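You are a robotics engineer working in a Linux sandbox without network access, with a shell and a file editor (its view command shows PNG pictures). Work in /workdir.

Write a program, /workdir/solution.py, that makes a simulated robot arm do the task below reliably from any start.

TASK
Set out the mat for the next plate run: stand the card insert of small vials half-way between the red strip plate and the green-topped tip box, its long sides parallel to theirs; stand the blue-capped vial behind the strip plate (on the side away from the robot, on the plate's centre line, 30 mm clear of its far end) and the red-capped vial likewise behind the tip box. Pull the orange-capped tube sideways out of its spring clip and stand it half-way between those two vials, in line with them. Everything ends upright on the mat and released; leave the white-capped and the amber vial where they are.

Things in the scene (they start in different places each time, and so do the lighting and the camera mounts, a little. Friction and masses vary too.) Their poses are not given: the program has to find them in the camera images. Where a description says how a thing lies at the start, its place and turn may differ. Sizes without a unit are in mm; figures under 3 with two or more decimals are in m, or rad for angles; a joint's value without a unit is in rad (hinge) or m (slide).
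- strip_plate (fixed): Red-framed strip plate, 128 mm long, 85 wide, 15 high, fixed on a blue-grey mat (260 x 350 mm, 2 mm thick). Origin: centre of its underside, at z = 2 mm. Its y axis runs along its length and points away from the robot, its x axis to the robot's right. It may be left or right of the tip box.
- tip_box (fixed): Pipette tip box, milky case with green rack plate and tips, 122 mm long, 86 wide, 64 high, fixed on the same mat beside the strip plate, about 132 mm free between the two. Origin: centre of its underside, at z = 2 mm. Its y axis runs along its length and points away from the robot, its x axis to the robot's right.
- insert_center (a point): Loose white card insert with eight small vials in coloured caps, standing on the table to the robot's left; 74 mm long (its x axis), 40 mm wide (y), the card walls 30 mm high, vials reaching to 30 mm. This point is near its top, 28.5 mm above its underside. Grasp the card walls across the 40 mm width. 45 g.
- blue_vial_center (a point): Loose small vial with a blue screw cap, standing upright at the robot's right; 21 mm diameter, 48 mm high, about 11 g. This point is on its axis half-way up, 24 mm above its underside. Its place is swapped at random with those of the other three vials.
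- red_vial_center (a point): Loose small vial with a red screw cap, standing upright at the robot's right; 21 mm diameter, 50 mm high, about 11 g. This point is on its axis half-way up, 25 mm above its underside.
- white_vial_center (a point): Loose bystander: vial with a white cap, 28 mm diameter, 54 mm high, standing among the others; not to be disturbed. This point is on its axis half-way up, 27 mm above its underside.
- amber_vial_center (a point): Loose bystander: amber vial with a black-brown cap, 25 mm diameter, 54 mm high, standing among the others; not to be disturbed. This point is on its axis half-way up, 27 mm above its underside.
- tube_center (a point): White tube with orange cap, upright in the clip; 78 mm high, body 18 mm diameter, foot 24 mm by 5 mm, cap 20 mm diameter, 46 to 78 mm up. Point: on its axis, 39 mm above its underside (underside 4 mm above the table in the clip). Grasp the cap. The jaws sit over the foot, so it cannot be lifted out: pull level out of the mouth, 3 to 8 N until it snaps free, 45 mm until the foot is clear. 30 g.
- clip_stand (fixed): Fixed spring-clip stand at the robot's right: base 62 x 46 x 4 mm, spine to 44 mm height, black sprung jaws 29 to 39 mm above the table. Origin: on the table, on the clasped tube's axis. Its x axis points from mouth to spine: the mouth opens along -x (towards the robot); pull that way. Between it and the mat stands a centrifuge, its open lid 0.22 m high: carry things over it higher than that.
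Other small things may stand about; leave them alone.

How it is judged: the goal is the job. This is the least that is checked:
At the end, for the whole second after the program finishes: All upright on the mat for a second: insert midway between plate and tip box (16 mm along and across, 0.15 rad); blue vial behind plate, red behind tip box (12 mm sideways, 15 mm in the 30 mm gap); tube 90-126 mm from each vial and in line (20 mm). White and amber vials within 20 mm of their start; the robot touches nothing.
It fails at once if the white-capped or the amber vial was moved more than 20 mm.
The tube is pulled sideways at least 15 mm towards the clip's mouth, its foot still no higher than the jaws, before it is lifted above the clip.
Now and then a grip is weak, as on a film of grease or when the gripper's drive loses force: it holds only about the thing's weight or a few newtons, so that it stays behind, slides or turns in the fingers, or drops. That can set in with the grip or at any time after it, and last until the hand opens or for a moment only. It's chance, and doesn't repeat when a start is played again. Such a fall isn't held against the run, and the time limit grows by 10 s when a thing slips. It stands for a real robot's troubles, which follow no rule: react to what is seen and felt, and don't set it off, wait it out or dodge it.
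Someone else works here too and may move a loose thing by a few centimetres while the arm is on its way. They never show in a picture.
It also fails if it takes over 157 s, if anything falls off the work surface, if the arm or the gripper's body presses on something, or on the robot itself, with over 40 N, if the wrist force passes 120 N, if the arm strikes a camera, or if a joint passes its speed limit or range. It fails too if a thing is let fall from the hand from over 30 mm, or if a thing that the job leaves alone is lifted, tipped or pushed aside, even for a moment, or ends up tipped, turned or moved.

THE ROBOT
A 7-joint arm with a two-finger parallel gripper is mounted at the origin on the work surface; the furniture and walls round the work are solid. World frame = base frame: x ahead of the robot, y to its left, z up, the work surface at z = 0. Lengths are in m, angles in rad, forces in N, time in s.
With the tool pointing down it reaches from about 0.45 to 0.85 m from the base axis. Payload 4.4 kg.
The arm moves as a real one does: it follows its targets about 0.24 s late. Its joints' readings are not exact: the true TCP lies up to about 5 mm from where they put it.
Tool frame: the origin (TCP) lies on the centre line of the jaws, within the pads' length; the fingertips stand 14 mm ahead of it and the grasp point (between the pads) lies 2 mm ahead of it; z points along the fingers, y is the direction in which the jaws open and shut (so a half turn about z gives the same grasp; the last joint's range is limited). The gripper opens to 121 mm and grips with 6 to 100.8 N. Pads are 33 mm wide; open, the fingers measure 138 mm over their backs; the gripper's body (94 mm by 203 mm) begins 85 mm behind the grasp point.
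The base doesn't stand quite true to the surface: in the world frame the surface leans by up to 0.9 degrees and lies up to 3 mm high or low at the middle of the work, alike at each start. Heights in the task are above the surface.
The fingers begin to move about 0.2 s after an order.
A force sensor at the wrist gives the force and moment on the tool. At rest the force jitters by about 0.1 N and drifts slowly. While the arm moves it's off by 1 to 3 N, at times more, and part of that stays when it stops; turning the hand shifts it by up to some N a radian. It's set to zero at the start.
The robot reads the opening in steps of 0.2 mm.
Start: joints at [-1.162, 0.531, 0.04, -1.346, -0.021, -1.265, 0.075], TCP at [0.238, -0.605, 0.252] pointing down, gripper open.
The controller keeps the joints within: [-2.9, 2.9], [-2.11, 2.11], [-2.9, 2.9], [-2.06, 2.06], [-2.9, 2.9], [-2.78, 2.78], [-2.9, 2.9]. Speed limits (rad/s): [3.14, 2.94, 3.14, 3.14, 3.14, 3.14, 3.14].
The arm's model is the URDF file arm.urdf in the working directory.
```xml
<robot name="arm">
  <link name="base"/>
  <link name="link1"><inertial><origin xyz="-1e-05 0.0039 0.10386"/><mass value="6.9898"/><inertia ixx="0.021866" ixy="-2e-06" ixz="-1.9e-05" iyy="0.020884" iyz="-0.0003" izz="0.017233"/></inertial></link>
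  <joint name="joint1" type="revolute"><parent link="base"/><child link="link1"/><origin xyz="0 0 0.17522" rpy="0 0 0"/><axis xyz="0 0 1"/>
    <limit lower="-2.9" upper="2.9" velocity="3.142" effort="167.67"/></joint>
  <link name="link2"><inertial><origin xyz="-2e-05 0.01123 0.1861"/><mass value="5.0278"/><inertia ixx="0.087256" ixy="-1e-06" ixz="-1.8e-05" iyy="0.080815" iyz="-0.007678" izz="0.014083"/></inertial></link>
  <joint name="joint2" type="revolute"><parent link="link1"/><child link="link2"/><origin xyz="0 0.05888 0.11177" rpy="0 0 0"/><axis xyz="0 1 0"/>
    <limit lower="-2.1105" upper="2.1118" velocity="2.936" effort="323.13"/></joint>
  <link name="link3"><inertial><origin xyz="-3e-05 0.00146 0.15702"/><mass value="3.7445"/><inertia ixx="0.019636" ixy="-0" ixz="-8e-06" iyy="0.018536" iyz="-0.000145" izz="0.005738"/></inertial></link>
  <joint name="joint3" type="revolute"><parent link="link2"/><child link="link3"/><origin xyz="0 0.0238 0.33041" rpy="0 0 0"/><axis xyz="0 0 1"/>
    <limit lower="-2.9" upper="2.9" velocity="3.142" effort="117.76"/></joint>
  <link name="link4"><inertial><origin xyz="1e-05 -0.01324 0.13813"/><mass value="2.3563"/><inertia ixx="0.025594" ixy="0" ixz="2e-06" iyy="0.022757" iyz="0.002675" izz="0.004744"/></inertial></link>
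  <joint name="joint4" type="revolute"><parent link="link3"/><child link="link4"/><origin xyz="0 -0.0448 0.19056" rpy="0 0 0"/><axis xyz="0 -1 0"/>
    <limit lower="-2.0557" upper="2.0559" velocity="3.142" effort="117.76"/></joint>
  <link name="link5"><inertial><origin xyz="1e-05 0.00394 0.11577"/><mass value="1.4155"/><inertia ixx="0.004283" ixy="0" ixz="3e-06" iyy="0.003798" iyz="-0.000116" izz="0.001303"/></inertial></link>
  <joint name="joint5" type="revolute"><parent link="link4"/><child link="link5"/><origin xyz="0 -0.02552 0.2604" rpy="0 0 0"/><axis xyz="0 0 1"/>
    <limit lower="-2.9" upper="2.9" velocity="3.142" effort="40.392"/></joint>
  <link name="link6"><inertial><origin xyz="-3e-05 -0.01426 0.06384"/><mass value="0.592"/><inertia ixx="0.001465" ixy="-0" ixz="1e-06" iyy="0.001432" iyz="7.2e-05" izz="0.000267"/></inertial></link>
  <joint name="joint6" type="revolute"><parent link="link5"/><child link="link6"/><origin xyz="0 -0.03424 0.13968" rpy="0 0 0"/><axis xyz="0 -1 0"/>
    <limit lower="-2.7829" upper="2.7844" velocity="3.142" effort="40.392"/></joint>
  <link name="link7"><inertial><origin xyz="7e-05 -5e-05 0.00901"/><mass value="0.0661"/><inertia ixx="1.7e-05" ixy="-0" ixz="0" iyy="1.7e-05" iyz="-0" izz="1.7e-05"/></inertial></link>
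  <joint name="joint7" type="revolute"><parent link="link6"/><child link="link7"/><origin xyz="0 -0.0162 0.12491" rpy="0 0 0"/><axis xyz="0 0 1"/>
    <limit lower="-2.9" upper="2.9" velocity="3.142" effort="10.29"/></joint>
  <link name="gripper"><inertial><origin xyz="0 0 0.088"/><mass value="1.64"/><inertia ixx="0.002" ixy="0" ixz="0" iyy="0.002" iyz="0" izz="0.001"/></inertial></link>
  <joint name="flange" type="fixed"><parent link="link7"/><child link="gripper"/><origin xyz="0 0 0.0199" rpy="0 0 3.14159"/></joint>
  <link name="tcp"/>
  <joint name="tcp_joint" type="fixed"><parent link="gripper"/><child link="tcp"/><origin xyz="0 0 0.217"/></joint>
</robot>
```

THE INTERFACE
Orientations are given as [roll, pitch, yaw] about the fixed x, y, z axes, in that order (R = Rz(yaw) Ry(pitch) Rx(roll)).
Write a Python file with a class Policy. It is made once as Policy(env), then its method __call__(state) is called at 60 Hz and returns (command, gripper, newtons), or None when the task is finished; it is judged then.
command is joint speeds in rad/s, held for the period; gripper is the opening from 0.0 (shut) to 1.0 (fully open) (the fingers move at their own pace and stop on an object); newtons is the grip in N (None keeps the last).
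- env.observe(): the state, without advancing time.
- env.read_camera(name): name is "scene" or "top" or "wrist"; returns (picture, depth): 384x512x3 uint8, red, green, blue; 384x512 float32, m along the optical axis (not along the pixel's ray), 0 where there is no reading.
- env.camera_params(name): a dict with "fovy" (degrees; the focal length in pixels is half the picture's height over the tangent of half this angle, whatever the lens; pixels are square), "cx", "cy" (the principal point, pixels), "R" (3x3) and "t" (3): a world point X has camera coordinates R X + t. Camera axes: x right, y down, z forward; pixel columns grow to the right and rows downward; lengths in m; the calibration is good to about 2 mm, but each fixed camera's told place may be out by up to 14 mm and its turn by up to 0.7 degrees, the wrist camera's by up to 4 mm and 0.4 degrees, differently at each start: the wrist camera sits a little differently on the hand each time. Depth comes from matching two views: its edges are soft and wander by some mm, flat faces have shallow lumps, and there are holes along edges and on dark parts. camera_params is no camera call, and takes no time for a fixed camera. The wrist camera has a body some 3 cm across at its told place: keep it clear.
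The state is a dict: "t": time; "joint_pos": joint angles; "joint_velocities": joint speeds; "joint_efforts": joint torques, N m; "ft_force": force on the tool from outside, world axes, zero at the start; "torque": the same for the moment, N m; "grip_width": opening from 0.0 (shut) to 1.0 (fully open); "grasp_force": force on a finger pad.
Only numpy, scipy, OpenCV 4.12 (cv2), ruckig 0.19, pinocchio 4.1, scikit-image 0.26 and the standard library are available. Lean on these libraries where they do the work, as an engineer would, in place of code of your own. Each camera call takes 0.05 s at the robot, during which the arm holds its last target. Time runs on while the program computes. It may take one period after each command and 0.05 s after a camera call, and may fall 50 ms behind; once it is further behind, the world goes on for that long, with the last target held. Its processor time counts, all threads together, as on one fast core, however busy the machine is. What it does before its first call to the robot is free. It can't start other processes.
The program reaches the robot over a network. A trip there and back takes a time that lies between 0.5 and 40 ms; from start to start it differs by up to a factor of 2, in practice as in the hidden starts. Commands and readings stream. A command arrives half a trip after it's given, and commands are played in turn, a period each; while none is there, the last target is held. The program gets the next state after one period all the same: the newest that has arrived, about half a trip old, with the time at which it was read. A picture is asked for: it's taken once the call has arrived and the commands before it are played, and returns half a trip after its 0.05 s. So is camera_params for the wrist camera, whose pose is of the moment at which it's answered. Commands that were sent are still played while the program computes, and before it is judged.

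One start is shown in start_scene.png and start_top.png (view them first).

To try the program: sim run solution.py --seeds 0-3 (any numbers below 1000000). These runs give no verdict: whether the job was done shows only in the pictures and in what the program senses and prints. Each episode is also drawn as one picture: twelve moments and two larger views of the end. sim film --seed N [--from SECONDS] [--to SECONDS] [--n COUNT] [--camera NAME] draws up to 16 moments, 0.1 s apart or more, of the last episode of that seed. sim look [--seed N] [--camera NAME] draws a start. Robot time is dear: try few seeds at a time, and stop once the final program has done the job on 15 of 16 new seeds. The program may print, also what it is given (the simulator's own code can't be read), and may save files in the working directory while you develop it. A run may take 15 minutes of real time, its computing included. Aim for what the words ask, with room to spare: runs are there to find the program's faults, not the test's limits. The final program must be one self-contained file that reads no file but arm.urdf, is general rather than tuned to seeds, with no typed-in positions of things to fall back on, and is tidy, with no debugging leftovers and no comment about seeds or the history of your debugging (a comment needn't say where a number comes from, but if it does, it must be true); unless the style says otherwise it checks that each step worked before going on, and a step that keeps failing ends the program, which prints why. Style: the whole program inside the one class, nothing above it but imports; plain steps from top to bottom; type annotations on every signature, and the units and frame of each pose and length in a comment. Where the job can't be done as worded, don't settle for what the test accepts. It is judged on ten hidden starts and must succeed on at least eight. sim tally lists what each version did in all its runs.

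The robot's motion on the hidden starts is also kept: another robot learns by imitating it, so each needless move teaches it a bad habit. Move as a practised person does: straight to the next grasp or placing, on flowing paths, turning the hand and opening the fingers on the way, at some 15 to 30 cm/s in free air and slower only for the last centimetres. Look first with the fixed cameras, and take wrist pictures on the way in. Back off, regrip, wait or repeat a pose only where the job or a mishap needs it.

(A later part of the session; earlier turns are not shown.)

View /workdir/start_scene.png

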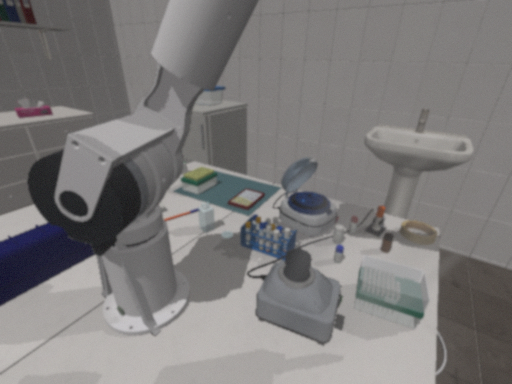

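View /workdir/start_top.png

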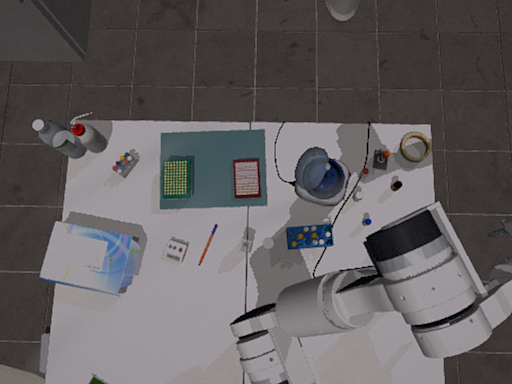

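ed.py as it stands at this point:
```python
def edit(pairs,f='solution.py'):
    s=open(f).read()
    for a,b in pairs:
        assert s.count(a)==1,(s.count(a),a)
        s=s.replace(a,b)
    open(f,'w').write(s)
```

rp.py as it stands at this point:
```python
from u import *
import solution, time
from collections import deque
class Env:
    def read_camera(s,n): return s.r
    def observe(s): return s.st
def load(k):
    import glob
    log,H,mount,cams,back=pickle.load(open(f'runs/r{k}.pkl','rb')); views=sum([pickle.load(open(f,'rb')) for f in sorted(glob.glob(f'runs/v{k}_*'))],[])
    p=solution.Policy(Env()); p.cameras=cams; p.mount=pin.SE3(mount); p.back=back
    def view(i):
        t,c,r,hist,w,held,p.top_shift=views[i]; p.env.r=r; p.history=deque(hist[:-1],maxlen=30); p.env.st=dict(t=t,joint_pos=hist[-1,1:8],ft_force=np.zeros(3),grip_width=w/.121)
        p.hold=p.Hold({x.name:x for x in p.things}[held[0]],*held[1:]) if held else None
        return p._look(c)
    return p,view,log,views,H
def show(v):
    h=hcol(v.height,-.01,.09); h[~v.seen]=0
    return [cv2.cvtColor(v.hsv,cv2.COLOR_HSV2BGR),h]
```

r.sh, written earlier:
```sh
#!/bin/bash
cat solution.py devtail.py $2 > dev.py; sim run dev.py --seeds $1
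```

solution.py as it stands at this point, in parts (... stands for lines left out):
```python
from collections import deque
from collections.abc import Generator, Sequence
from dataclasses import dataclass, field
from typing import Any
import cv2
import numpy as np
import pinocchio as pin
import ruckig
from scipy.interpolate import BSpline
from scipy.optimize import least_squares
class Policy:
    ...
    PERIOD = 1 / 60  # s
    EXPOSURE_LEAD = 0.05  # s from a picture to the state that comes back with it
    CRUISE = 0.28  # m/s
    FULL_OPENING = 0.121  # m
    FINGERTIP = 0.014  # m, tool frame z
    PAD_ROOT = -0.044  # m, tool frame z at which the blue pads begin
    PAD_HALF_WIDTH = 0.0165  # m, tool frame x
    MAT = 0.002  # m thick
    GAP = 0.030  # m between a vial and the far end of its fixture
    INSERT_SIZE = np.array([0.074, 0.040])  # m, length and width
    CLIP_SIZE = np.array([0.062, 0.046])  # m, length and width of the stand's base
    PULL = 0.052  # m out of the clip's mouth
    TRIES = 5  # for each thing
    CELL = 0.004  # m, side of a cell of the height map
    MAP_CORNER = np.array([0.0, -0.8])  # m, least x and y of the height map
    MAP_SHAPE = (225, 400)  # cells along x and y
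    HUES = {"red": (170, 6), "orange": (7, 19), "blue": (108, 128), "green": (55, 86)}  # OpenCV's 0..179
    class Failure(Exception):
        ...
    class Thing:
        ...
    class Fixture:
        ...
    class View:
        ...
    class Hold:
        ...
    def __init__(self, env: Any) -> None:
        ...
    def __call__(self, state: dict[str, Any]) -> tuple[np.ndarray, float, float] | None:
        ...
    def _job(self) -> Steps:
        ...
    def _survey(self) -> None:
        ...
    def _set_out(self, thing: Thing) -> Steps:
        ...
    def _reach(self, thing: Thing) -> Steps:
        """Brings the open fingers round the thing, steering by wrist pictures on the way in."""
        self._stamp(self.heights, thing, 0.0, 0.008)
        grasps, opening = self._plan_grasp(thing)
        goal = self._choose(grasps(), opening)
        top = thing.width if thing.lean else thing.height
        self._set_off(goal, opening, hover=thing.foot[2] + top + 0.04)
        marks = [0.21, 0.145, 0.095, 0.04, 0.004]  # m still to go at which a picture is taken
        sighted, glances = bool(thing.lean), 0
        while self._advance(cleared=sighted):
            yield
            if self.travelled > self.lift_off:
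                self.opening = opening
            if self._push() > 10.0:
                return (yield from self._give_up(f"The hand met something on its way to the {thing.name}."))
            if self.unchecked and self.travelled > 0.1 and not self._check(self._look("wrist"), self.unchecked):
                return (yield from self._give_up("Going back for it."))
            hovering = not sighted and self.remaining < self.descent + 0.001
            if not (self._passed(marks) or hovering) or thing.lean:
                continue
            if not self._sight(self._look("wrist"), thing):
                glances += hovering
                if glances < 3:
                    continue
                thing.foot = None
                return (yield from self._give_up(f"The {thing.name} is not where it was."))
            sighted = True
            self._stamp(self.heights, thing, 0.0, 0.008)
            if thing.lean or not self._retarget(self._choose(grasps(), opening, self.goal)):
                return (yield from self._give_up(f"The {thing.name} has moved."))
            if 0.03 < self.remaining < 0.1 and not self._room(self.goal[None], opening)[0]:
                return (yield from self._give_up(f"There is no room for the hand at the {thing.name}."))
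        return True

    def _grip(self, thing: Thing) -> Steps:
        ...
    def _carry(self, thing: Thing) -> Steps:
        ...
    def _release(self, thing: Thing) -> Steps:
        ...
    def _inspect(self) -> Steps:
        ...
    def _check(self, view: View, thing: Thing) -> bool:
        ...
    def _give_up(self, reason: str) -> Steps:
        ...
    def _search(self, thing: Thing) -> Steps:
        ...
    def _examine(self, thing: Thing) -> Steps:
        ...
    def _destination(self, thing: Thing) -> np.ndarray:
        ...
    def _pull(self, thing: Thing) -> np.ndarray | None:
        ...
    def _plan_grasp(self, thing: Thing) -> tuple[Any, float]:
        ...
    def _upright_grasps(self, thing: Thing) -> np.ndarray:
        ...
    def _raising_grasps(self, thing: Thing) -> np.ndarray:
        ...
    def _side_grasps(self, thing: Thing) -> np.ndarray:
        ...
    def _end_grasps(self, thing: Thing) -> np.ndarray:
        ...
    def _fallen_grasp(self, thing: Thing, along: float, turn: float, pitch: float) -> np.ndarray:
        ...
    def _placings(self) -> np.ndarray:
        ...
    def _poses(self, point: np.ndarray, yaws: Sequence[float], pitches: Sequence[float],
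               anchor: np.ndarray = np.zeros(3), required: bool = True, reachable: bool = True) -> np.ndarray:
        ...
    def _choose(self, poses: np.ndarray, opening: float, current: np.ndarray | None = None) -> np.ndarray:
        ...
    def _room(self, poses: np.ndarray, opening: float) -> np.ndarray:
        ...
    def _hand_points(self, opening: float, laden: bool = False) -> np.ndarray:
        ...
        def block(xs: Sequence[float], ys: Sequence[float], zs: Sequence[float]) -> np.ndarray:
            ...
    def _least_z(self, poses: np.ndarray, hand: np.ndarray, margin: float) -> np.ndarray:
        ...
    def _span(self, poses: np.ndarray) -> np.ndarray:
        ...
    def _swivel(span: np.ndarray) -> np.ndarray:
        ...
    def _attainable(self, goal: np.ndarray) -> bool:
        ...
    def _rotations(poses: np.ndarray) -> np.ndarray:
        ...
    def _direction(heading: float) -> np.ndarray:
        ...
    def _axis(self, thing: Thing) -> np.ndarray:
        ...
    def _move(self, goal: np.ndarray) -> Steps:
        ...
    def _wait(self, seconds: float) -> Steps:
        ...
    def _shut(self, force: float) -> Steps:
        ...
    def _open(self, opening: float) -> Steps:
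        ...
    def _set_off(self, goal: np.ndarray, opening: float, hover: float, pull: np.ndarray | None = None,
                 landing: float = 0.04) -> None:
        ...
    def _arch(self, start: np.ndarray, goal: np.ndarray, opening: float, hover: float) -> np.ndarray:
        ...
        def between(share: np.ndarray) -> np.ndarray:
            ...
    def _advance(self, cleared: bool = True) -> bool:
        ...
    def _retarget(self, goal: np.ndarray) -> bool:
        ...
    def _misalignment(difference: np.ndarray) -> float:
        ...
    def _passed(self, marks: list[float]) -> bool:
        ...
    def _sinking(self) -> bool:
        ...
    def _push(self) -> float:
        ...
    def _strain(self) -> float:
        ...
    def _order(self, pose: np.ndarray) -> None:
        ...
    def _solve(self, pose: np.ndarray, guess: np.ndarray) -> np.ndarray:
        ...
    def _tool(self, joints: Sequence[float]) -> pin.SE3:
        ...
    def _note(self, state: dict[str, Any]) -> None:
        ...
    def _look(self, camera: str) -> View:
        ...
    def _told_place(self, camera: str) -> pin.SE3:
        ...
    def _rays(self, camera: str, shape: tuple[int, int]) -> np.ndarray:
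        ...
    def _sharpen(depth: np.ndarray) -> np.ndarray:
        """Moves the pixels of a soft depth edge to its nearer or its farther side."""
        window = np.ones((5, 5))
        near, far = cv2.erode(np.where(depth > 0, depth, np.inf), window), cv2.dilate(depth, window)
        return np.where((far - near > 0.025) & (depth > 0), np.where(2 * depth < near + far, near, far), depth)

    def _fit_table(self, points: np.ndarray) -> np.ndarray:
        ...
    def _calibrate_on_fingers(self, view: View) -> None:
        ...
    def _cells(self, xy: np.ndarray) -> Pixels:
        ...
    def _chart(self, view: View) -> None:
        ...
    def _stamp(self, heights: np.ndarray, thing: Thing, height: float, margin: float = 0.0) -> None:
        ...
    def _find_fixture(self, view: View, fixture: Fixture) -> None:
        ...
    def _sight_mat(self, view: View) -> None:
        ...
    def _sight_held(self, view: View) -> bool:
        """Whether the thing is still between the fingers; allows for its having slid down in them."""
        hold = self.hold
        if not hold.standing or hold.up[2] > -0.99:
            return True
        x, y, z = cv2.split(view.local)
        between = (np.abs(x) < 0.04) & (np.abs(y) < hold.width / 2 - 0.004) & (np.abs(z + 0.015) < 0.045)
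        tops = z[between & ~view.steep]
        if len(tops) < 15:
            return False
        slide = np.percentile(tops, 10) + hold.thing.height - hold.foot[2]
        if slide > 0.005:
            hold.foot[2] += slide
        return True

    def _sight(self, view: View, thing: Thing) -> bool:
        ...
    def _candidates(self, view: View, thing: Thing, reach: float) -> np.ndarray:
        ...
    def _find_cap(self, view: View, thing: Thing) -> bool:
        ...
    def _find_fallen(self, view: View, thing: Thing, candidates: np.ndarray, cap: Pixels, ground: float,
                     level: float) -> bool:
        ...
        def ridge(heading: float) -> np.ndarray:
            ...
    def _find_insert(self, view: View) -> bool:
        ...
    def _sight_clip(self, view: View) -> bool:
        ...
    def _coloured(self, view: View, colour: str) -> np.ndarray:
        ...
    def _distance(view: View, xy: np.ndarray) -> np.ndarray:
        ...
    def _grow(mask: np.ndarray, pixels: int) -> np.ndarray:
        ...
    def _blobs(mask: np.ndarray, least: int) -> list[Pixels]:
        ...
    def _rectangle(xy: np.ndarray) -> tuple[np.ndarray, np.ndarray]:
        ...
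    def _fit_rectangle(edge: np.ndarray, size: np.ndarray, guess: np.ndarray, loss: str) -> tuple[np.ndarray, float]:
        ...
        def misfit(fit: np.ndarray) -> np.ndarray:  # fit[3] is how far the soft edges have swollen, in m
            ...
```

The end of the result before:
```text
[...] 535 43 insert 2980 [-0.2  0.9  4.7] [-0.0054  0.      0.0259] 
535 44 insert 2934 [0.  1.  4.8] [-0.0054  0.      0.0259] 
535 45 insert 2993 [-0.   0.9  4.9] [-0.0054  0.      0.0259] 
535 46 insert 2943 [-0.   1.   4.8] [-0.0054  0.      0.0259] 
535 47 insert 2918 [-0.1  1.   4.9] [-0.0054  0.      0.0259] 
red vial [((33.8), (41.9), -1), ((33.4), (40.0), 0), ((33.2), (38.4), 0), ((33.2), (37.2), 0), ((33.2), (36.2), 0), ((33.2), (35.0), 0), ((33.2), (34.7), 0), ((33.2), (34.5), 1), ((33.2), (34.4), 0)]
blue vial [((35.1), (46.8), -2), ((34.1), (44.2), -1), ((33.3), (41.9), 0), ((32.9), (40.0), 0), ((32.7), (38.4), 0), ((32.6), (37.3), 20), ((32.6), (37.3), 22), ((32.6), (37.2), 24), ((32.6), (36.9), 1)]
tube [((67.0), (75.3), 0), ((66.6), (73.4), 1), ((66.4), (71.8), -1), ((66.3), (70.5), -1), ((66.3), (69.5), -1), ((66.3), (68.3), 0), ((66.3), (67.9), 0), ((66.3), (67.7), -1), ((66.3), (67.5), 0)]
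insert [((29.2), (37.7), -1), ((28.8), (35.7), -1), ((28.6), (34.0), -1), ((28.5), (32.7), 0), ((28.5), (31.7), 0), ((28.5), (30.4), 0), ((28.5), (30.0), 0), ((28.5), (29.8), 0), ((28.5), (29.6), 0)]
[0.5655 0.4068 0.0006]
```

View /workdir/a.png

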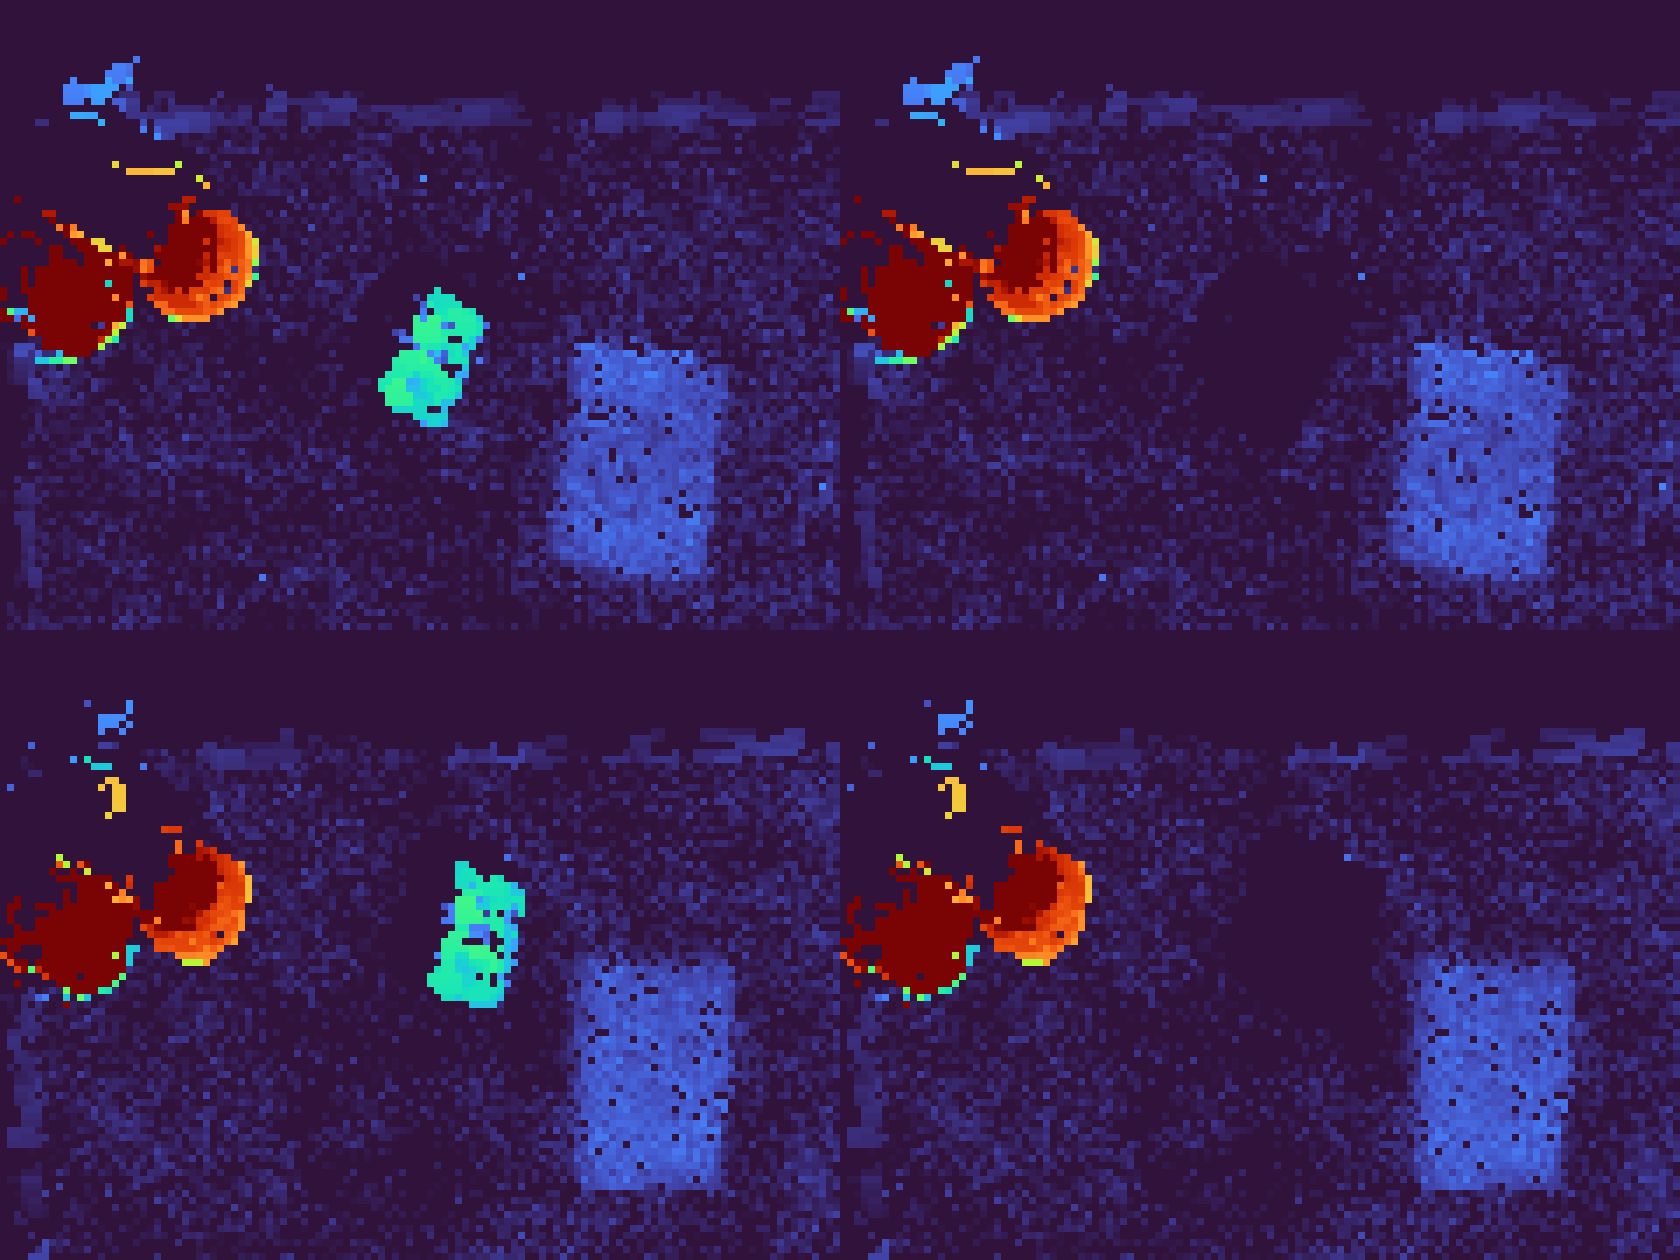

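```bash
cd /workdir; python3 - <<'E'
from ed import edit
edit([
("""        slide = np.percentile(tops, 10) + hold.thing.height - hold.foot[2]
        if slide > 0.005:""","""        slide = np.percentile(tops, 5 if hold.thing is self.insert else 30) + hold.thing.height - hold.foot[2]
        if slide > 0.0015:"""),
("        window = np.ones((5, 5))\n","        depth, window = cv2.medianBlur(depth, 3), np.ones((5, 5))\n"),
("""        self._stamp(self.heights, thing, 0.0, 0.008)
        grasps,""","""        self._stamp(self.heights, thing, 0.0, 0.008 if self._pull(thing) is None else 0.028)
        grasps,"""),
])
E
cat > drop.py <<'E'
def _drop(s):
    h=int(abs(s.cameras['top']['t'][1])*1e6)
    name=NAMES[h%len(NAMES)]; frac=.12+.75*((h//7)%100)/100
    return s.hold.thing.name==name and s.travelled/s.stations[-1]>frac
Policy.DROP=staticmethod(_drop); GO=0
NAMES=['red vial','blue vial','tube']
E
./r.sh 10-15 drop.py
```

```text
seed 10: ran (28.52 s, 0.11 s of it while the program computed)
  peaks (forces smoothed over 0.04 s; joint_speed as a share of its limit): {'wrist_N': 10.28, 'joint_speed': 0.37}
  printed:
    25.47 FORCED DROP tube [ 0.5242 -0.1753  0.3242 -1.1435  0.      0.    ]
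    25.92 give up at [ 0.5399 -0.0761  0.3159 -0.6958  0.      0.    ] 0.387
    The tube has slipped from the fingers or is stuck.
    26.93 sight 31 wrist tube False None hd 0.000 lean 0.00 [ 0.5442 -0.3809 -0.1573]
    26.99 sight 32 top tube False None hd 0.000 lean 0.00 [ 0.5442 -0.3809 -0.1573]
    27.07 sight 33 scene tube True [ 0.2924 -0.0872  0.0183] hd 0.000 lean 0.00 [ 0.5442 -0.3809 -0.1573]
    Stopped: the place [ 0.292 -0.087  0.08 ] is out of reach.
    27.07 END insert False [ 60.4314 287.9875] -0.196 0
    27.07 END blue vial True [-0.6359  0.3779]  1
    27.07 END red vial True [0.5933 0.1256]  1
    27.07 END tube False [-281.7714 -227.4339]  2
    saved 388
    grip events [(24.5, 22.4, 17.8), (24.52, 12.5, 17.9), (24.53, 7.0, 18.1), (24.55, 3.9, 18.2), (24.65, 40.1, 17.6), (25.68, 1.0, 18.2), (25.7, 0.0, 19.0), (25.72, 0.0, 19.4)] maxF (11.4, 23.3)
seed 11: ran (31.32 s, 0.06 s of it while the program computed)
  peaks (forces smoothed over 0.04 s; joint_speed as a share of its limit): {'wrist_N': 10.91, 'joint_speed': 0.51}
  printed:
    8.72 sight 12 top red vial True [ 0.34   -0.2678  0.0027] hd 0.000 lean 0.00 
    18.02 sight 24 top insert True [0.5625 0.4082 0.0014] hd 0.073 lean 0.00 
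    23.96 FORCED DROP tube [ 0.509  -0.3468  0.1366 -1.7588  0.      0.    ]
    24.43 give up at [ 0.5114 -0.3167  0.2537 -1.7387  0.      0.    ] 0.706
    The tube has slipped from the fingers or is stuck.
    25.43 sight 31 wrist tube True [ 0.4936 -0.3403  0.0075] hd 2.891 lean 1.57 [ 0.5599 -0.3587 -0.1881]
    25.43 go [ 0.4194 -0.3042  0.1375 -0.6275  0.     -0.    ] len 0.26 top 0.286 op 0.034 room 0.024
    27.42 sight 32 wrist tube True [ 0.4959 -0.3401  0.0069] hd 2.893 lean 1.57 [ 0.5599 -0.3587 -0.1881]
    27.97 sight 33 wrist tube True [ 0.4956 -0.34    0.007 ] hd 2.893 lean 1.57 [ 0.5599 -0.3587 -0.1881]
    27.97 go [ 0.4767 -0.3352  0.0135 -0.2482  0.     -0.    ] len 0.18 top 0.138 op 0.040 room 0.024
    Stopped: the place [0.55  0.173 0.009] is out of reach.
    29.90 END insert False [114.4058 219.1838] 0.232 0
    29.90 END blue vial True [-0.0209 -0.942 ]  1
    29.90 END red vial True [0.494  1.1401]  1
    29.90 END tube False [ -54.4267 -512.7964]  2
    saved 308
    grip events [(24.18, 1.0, 18.2), (24.19, 0.0, 19.0), (24.21, 0.0, 19.4), (24.34, 0.0, 19.9), (24.36, 0.0, 18.7), (24.38, 0.0, 17.0), (24.39, 0.0, 15.0), (24.41, 0.0, 12.8)] maxF (12.6, 23.0)
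seed 12: ran (24.0 s, 0.08 s of it while the program computed)
  peaks (forces smoothed over 0.04 s; joint_speed as a share of its limit): {'wrist_N': 6.7, 'joint_speed': 0.44}
  printed:
    16.23 FORCED DROP blue vial [ 0.4755 -0.1066  0.2984 -0.1673  0.      0.    ]
    16.57 held True [-0.0007 -0.      0.0291] [-0.0007 -0.      0.0563]
    16.68 give up at [ 0.5099 -0.0067  0.2804 -0.1315  0.      0.    ] 0.306
    The blue vial has slipped from the fingers or is stuck.
    17.75 sight 20 wrist blue vial True [0.5919 0.3186 0.0152] hd -2.055 lean 1.57 
    17.75 go [ 0.5407  0.2768  0.1452  0.4732  0.     -0.    ] len 0.32 top 0.275 op 0.036 room 0.024
    19.94 sight 21 wrist blue vial True [0.5897 0.32   0.0148] hd -2.031 lean 1.57 
    20.49 sight 22 wrist blue vial True [0.5894 0.3202 0.0148] hd -2.022 lean 1.57 
    20.49 go [ 0.5737  0.2878  0.0208  1.1195  0.     -0.    ] len 0.21 top 0.145 op 0.041 room 0.008
    Stopped: the place [0.559 0.222 0.016] is out of reach.
    22.56 END insert False [ 49.7171 235.4225] -0.076 0
    22.56 END blue vial False [ 38.8959 205.889 ]  2
    22.56 END red vial True [-0.5849  1.3986]  1
    22.56 END tube False [ -13.6696 -523.1185]  0
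    saved 937
    grip events [(16.44, 0.4, 20.7), (16.46, 0.0, 21.4), (16.48, 0.0, 21.9), (16.58, 0.0, 22.9), (16.62, 0.0, 21.9), (16.63, 0.0, 20.3), (16.65, 0.0, 18.5), (16.67, 0.0, 16.4)] maxF (7.3, 14.4)
seed 13: ran (35.75 s, 0.11 s of it while the program computed)
  peaks (forces smoothed over 0.04 s; joint_speed as a share of its limit): {'wrist_N': 8.81, 'joint_speed': 0.42}; upsets: ['insert was moved 32 mm at 17.2 s']
  printed:
    25.93 FORCED DROP tube [ 0.4945 -0.2656  0.2991 -1.6043  0.      0.    ]
    26.38 give up at [ 0.5068 -0.1631  0.3304 -1.2714  0.      0.    ] 0.549
    The tube has slipped from the fingers or is stuck.
    27.39 sight 31 wrist tube True [ 0.3957 -0.2914  0.0124] hd 1.663 lean 1.35 [ 0.5375 -0.3435 -0.1181]
    27.39 go [ 0.3544 -0.2291  0.1508 -0.5739  0.     -0.3942] len 0.30 top 0.328 op 0.034 room 0.024
    29.51 sight 32 wrist tube False [ 0.3957 -0.2914  0.0124] hd 1.663 lean 1.35 [ 0.5375 -0.3435 -0.1181]
    29.56 sight 33 top tube False None hd 1.663 lean 1.35 [ 0.5375 -0.3435 -0.1181]
    29.63 sight 34 scene tube False None hd 1.663 lean 1.35 [ 0.5375 -0.3435 -0.1181]
    29.65 go [ 0.4459 -0.1132  0.34   -0.2486  0.     -0.    ] len 0.29 top 0.360 op 0.034 room 0.024
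    31.58 sight 35 wrist tube False None hd 1.663 lean 1.35 [ 0.5375 -0.3435 -0.1181]
    31.65 sight 36 top tube True [ 0.2669 -0.2823  0.0084] hd 1.326 lean 1.57 [ 0.5375 -0.3435 -0.1181]
    31.65 go [ 0.2427 -0.2147  0.2684 -0.7243  0.     -0.4588] len 0.29 top 0.340 op 0.034 room 0.024
    33.73 sight 37 wrist tube True [ 0.2687 -0.2799  0.0052] hd 1.345 lean 1.57 [ 0.5375 -0.3435 -0.1181]
    34.29 sight 38 wrist tube True [ 0.2682 -0.2804  0.0051] hd 1.333 lean 1.57 [ 0.5375 -0.3435 -0.1181]
    Stopped: the tube lies where the hand cannot get at it.
    34.29 END insert False [ 33.698  287.1774] 0.229 0
    34.29 END blue vial True [-0.8994  1.48  ]  1
    34.29 END red vial True [ 0.3883 -1.1029]  1
    34.29 END tube False [-283.3731 -494.7809]  2
    saved 189
    grip events [(26.15, 1.0, 18.2), (26.17, 0.0, 19.0), (26.18, 0.0, 19.4), (26.3, 0.0, 19.9), (26.32, 0.0, 18.7), (26.33, 0.0, 17.0), (26.35, 0.0, 15.0), (26.37, 0.0, 12.8)] maxF (9.9, 24.2)
seed 14: ran (38.78 s, 0.07 s of it while the program computed)
  peaks (forces smoothed over 0.04 s; joint_speed as a share of its limit): {'wrist_N': 10.54, 'joint_speed': 0.54}
  printed:
    24.66 FORCED DROP tube [ 0.5157 -0.2319  0.3186 -1.2058  0.      0.    ]
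    25.12 give up at [ 0.5319 -0.1197  0.3249 -0.8549  0.      0.    ] 0.448
    The tube has slipped from the fingers or is stuck.
    26.13 sight 31 wrist tube True [ 0.5977 -0.2297  0.0106] hd 0.943 lean 1.57 [ 0.5488 -0.3495  0.1717]
    26.13 go [ 0.5777 -0.1844  0.1542 -0.309   0.     -0.    ] len 0.24 top 0.319 op 0.034 room 0.024
    28.03 sight 32 wrist tube True [ 0.6249 -0.2477  0.0106] hd 1.044 lean 1.57 [ 0.5488 -0.3495  0.1717]
    28.59 sight 33 wrist tube True [ 0.6245 -0.2474  0.0106] hd 1.032 lean 1.57 [ 0.5488 -0.3495  0.1717]
    28.59 go [ 0.6564 -0.1942  0.0238  1.032   0.5708 -0.    ] len 0.40 top 0.176 op 0.040 room 0.008
    31.36 go [ 0.5795  0.149   0.0641  2.1876 -1.0007 -0.    ] len 0.81 top 0.215 op 0.033 room 0.024
    35.91 go [ 0.6051  0.3659  0.0227 -0.3462  0.     -0.    ] len 0.74 top 0.194 op 0.060 room 0.024
    Stopped: the route runs into the arm's joint limits.
    37.34 END insert False [137.6097 215.6764] -0.442 1
    37.34 END blue vial True [0.6153 1.3604]  1
    37.34 END red vial True [1.6819 0.0574]  1
    37.34 END tube True [ 0.2902 -0.0972]  2
    saved 752
    grip events [(24.88, 1.0, 18.2), (24.89, 0.0, 19.0), (24.91, 0.0, 19.4), (25.04, 0.0, 19.9), (25.06, 0.0, 18.7), (25.07, 0.0, 17.0), (25.09, 0.0, 15.0), (25.11, 0.0, 12.8)] maxF (11.7, 22.8)
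seed 15: ran (44.18 s, 0.08 s of it while the program computed)
  peaks (forces smoothed over 0.04 s; joint_speed as a share of its limit): {'wrist_N': 17.25, 'joint_speed': 0.54}
  printed:
    27.41 FORCED DROP tube [ 0.5443  0.011   0.2939 -0.4961  0.      0.    ]
    27.73 held True [-0.0004  0.      0.063 ] [-0.0004  0.      0.074 ]
    27.88 give up at [ 0.5557  0.1056  0.244  -0.3966  0.      0.    ] 0.195
    The tube has slipped from the fingers or is stuck.
    28.92 sight 33 wrist tube True [0.5379 0.0488 0.0102] hd -0.909 lean 1.57 [ 0.5491 -0.3796 -0.1937]
    28.92 go [ 0.5169  0.0166  0.1483  0.0321  0.     -0.    ] len 0.18 top 0.224 op 0.034 room 0.024
    30.59 sight 34 wrist tube True [0.5379 0.0487 0.0103] hd -0.920 lean 1.57 [ 0.5491 -0.3796 -0.1937]
    31.16 sight 35 wrist tube True [0.5376 0.0483 0.0104] hd -0.907 lean 1.57 [ 0.5491 -0.3796 -0.1937]
    31.16 go [ 0.5496  0.0329  0.0169 -0.9071  0.     -0.    ] len 0.28 top 0.165 op 0.040 room 0.016
    33.48 go [ 0.544   0.1692  0.0209 -0.1349  0.     -0.    ] len 0.39 top 0.147 op 0.037 room 0.024
    37.04 sight 42 wrist tube True [0.5279 0.1726 0.0136] hd -0.155 lean 1.57 [ 0.5491 -0.3796 -0.1937]
    37.04 go [ 0.5232  0.1539  0.1436  0.286   0.     -0.    ] len 0.16 top 0.146 op 0.037 room 0.024
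    38.64 sight 43 wrist tube True [0.5232 0.1726 0.0125] hd -0.150 lean 1.57 [ 0.5491 -0.3796 -0.1937]
    39.20 sight 44 wrist tube True [0.5233 0.1728 0.0125] hd -0.155 lean 1.57 [ 0.5491 -0.3796 -0.1937]
    39.20 go [ 0.5846  0.1632  0.0257 -0.155   0.5708 -0.    ] len 0.25 top 0.144 op 0.040 room 0.024
    41.43 go [ 0.554   0.1782  0.0655 -0.9202 -1.002  -0.    ] len 0.52 top 0.122 op 0.033 room 0.024
    Stopped: the route runs into the arm's joint limits.
    42.73 END insert False [ 78.0543 243.6936] 0.108 0
    42.73 END blue vial True [-0.236  -0.5534]  1
    42.73 END red vial True [-0.5124 -0.4549]  1
    42.73 END tube False [-39.4227   6.0832]  3
    saved 214
    grip events [(27.62, 13.8, 17.8), (27.64, 0.0, 18.7), (27.66, 0.0, 19.1), (27.68, 0.0, 19.6), (27.75, 0.0, 20.3), (27.8, 0.0, 19.9), (27.82, 0.0, 18.7), (27.83, 0.0, 17.0)] maxF (18.8, 19.0)
seed 10 drawn, picture: /workdir/pics/film_27_10.png
seed 11 drawn, picture: /workdir/pics/film_27_11.png
seed 12 drawn, picture: /workdir/pics/film_27_12.png
seed 13 drawn, picture: /workdir/pics/film_27_13.png
seed 14 drawn, picture: /workdir/pics/film_27_14.png
seed 15 drawn, picture: /workdir/pics/film_27_15.png
6 run
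```

```bash
cd /workdir; cat > v.py <<'E'
from rp import *
ims=[]
for k in (752,214):
    p,view,log,views,H=load(k)
    for l in log[-100::10]+log[-1:]: print(round(l[0]['t'],2),l[1],l[0]['joint_pos'],abs(l[0]['joint_velocities']).max().round(2))
for k,ii in ((388,(31,32)),(189,(31,32,38)),(937,(22,)),(308,(33,)),(752,(33,))):
    p,view,log,views,H=load(k)
    for i in ii: ims+=show(view(i))
cv2.imwrite('a.png',grid(ims,4))
E
python3 v.py
```

View /workdir/a.png

```text
35.59 [ 0.5796  0.1491  0.0655  2.1907 -1.0007  0.    ] [-0.0955  1.0863 -0.0001 -1.1245  0.6947 -1.6907 -2.4863] 0.03
35.81 [ 0.5796  0.1491  0.0655  2.1907 -1.0007  0.    ] [-0.0953  1.0897 -0.0001 -1.1245  0.6944 -1.6882 -2.4884] 0.01
35.98 [ 0.5796  0.1491  0.066   2.1907 -1.0007  0.    ] [-0.0953  1.0903 -0.0001 -1.1245  0.6943 -1.6879 -2.4888] 0.0
36.14 [ 0.5796  0.1492  0.0763  2.1907 -1.0007  0.    ] [-0.0953  1.0904 -0.0001 -1.1245  0.6943 -1.6877 -2.4889] 0.0
36.31 [ 0.5798  0.151   0.1021  2.1898 -1.0003  0.    ] [-0.0953  1.0824 -0.0001 -1.1245  0.6943 -1.6939 -2.4824] 0.11
36.48 [ 0.5807  0.1587  0.1394  2.1706 -0.9927  0.    ] [-0.0939  1.0548 -0.0001 -1.1247  0.6979 -1.7125 -2.4641] 0.22
36.69 [ 0.5828  0.1761  0.1717  2.0426 -0.9423  0.    ] [-0.0881  0.9846 -0.0001 -1.1487  0.7177 -1.7201 -2.4128] 0.41
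36.86 [ 0.5848  0.1934  0.1858  1.8202 -0.8545  0.    ] [-0.0849  0.9046 -0.0001 -1.2205  0.746  -1.6534 -2.3548] 0.73
37.02 [ 0.5865  0.208   0.1916  1.5773 -0.7587  0.    ] [-0.0775  0.783  -0.0001 -1.3656  0.7891 -1.4872 -2.2619] 1.21
37.19 [ 0.5881  0.2212  0.1938  1.3291 -0.6608  0.    ] [-0.0486  0.6488 -0.0001 -1.5303  0.8289 -1.2656 -2.1224] 1.41
37.34 [ 0.5892  0.2311  0.1941  1.1291 -0.5819  0.    ] [ 0.0085  0.5392 -0.0001 -1.6594  0.8378 -1.0508 -1.9337] 1.53
41.02 [ 0.5846  0.1632  0.0257 -0.155   0.5708  0.    ] [ 0.217   1.0417  0.0001 -1.0674  0.197  -1.5692  0.3165] 0.05
41.18 [ 0.5846  0.1632  0.0257 -0.155   0.5708  0.    ] [ 0.2167  1.0458  0.0001 -1.0673  0.1972 -1.5648  0.3156] 0.01
41.35 [ 0.5846  0.1632  0.0257 -0.155   0.5708  0.    ] [ 0.2165  1.0471  0.0001 -1.0679  0.1972 -1.5635  0.3153] 0.01
41.52 [ 0.5846  0.1632  0.0265 -0.155   0.5708  0.    ] [ 0.2164  1.0473  0.0001 -1.0679  0.1974 -1.5635  0.3152] 0.0
41.68 [ 0.5846  0.1632  0.0384 -0.155   0.5708  0.    ] [ 0.2164  1.0473  0.0001 -1.0679  0.1974 -1.5635  0.3152] 0.0
41.85 [ 0.5837  0.1636  0.0655 -0.1577  0.5653  0.    ] [ 0.2164  1.0408  0.0002 -1.0679  0.1974 -1.5736  0.3173] 0.13
42.02 [ 0.5801  0.1654  0.0867 -0.2155  0.4465  0.    ] [ 0.2164  1.0117  0.0001 -1.0711  0.1974 -1.5896  0.3267] 0.31
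42.18 [ 0.5774  0.1667  0.0954 -0.2972  0.2787  0.    ] [ 0.2218  0.9293  0.0001 -1.1562  0.1917 -1.5117  0.3644] 0.83
42.35 [ 0.5752  0.1678  0.101  -0.3824  0.1034  0.    ] [ 0.2419  0.8115  0.0001 -1.3106  0.1674 -1.3369  0.4433] 1.21
42.58 [ 0.5731  0.1688  0.1056 -0.4686 -0.0737  0.    ] [ 0.2966  0.6639  0.0001 -1.5317  0.0895 -1.0647  0.6177] 0.98
42.73 [ 0.5716  0.1696  0.1084 -0.5377 -0.2158  0.    ] [ 0.3432  0.6     0.0001 -1.6514 -0.0043 -0.9106  0.783 ] 1.45
```

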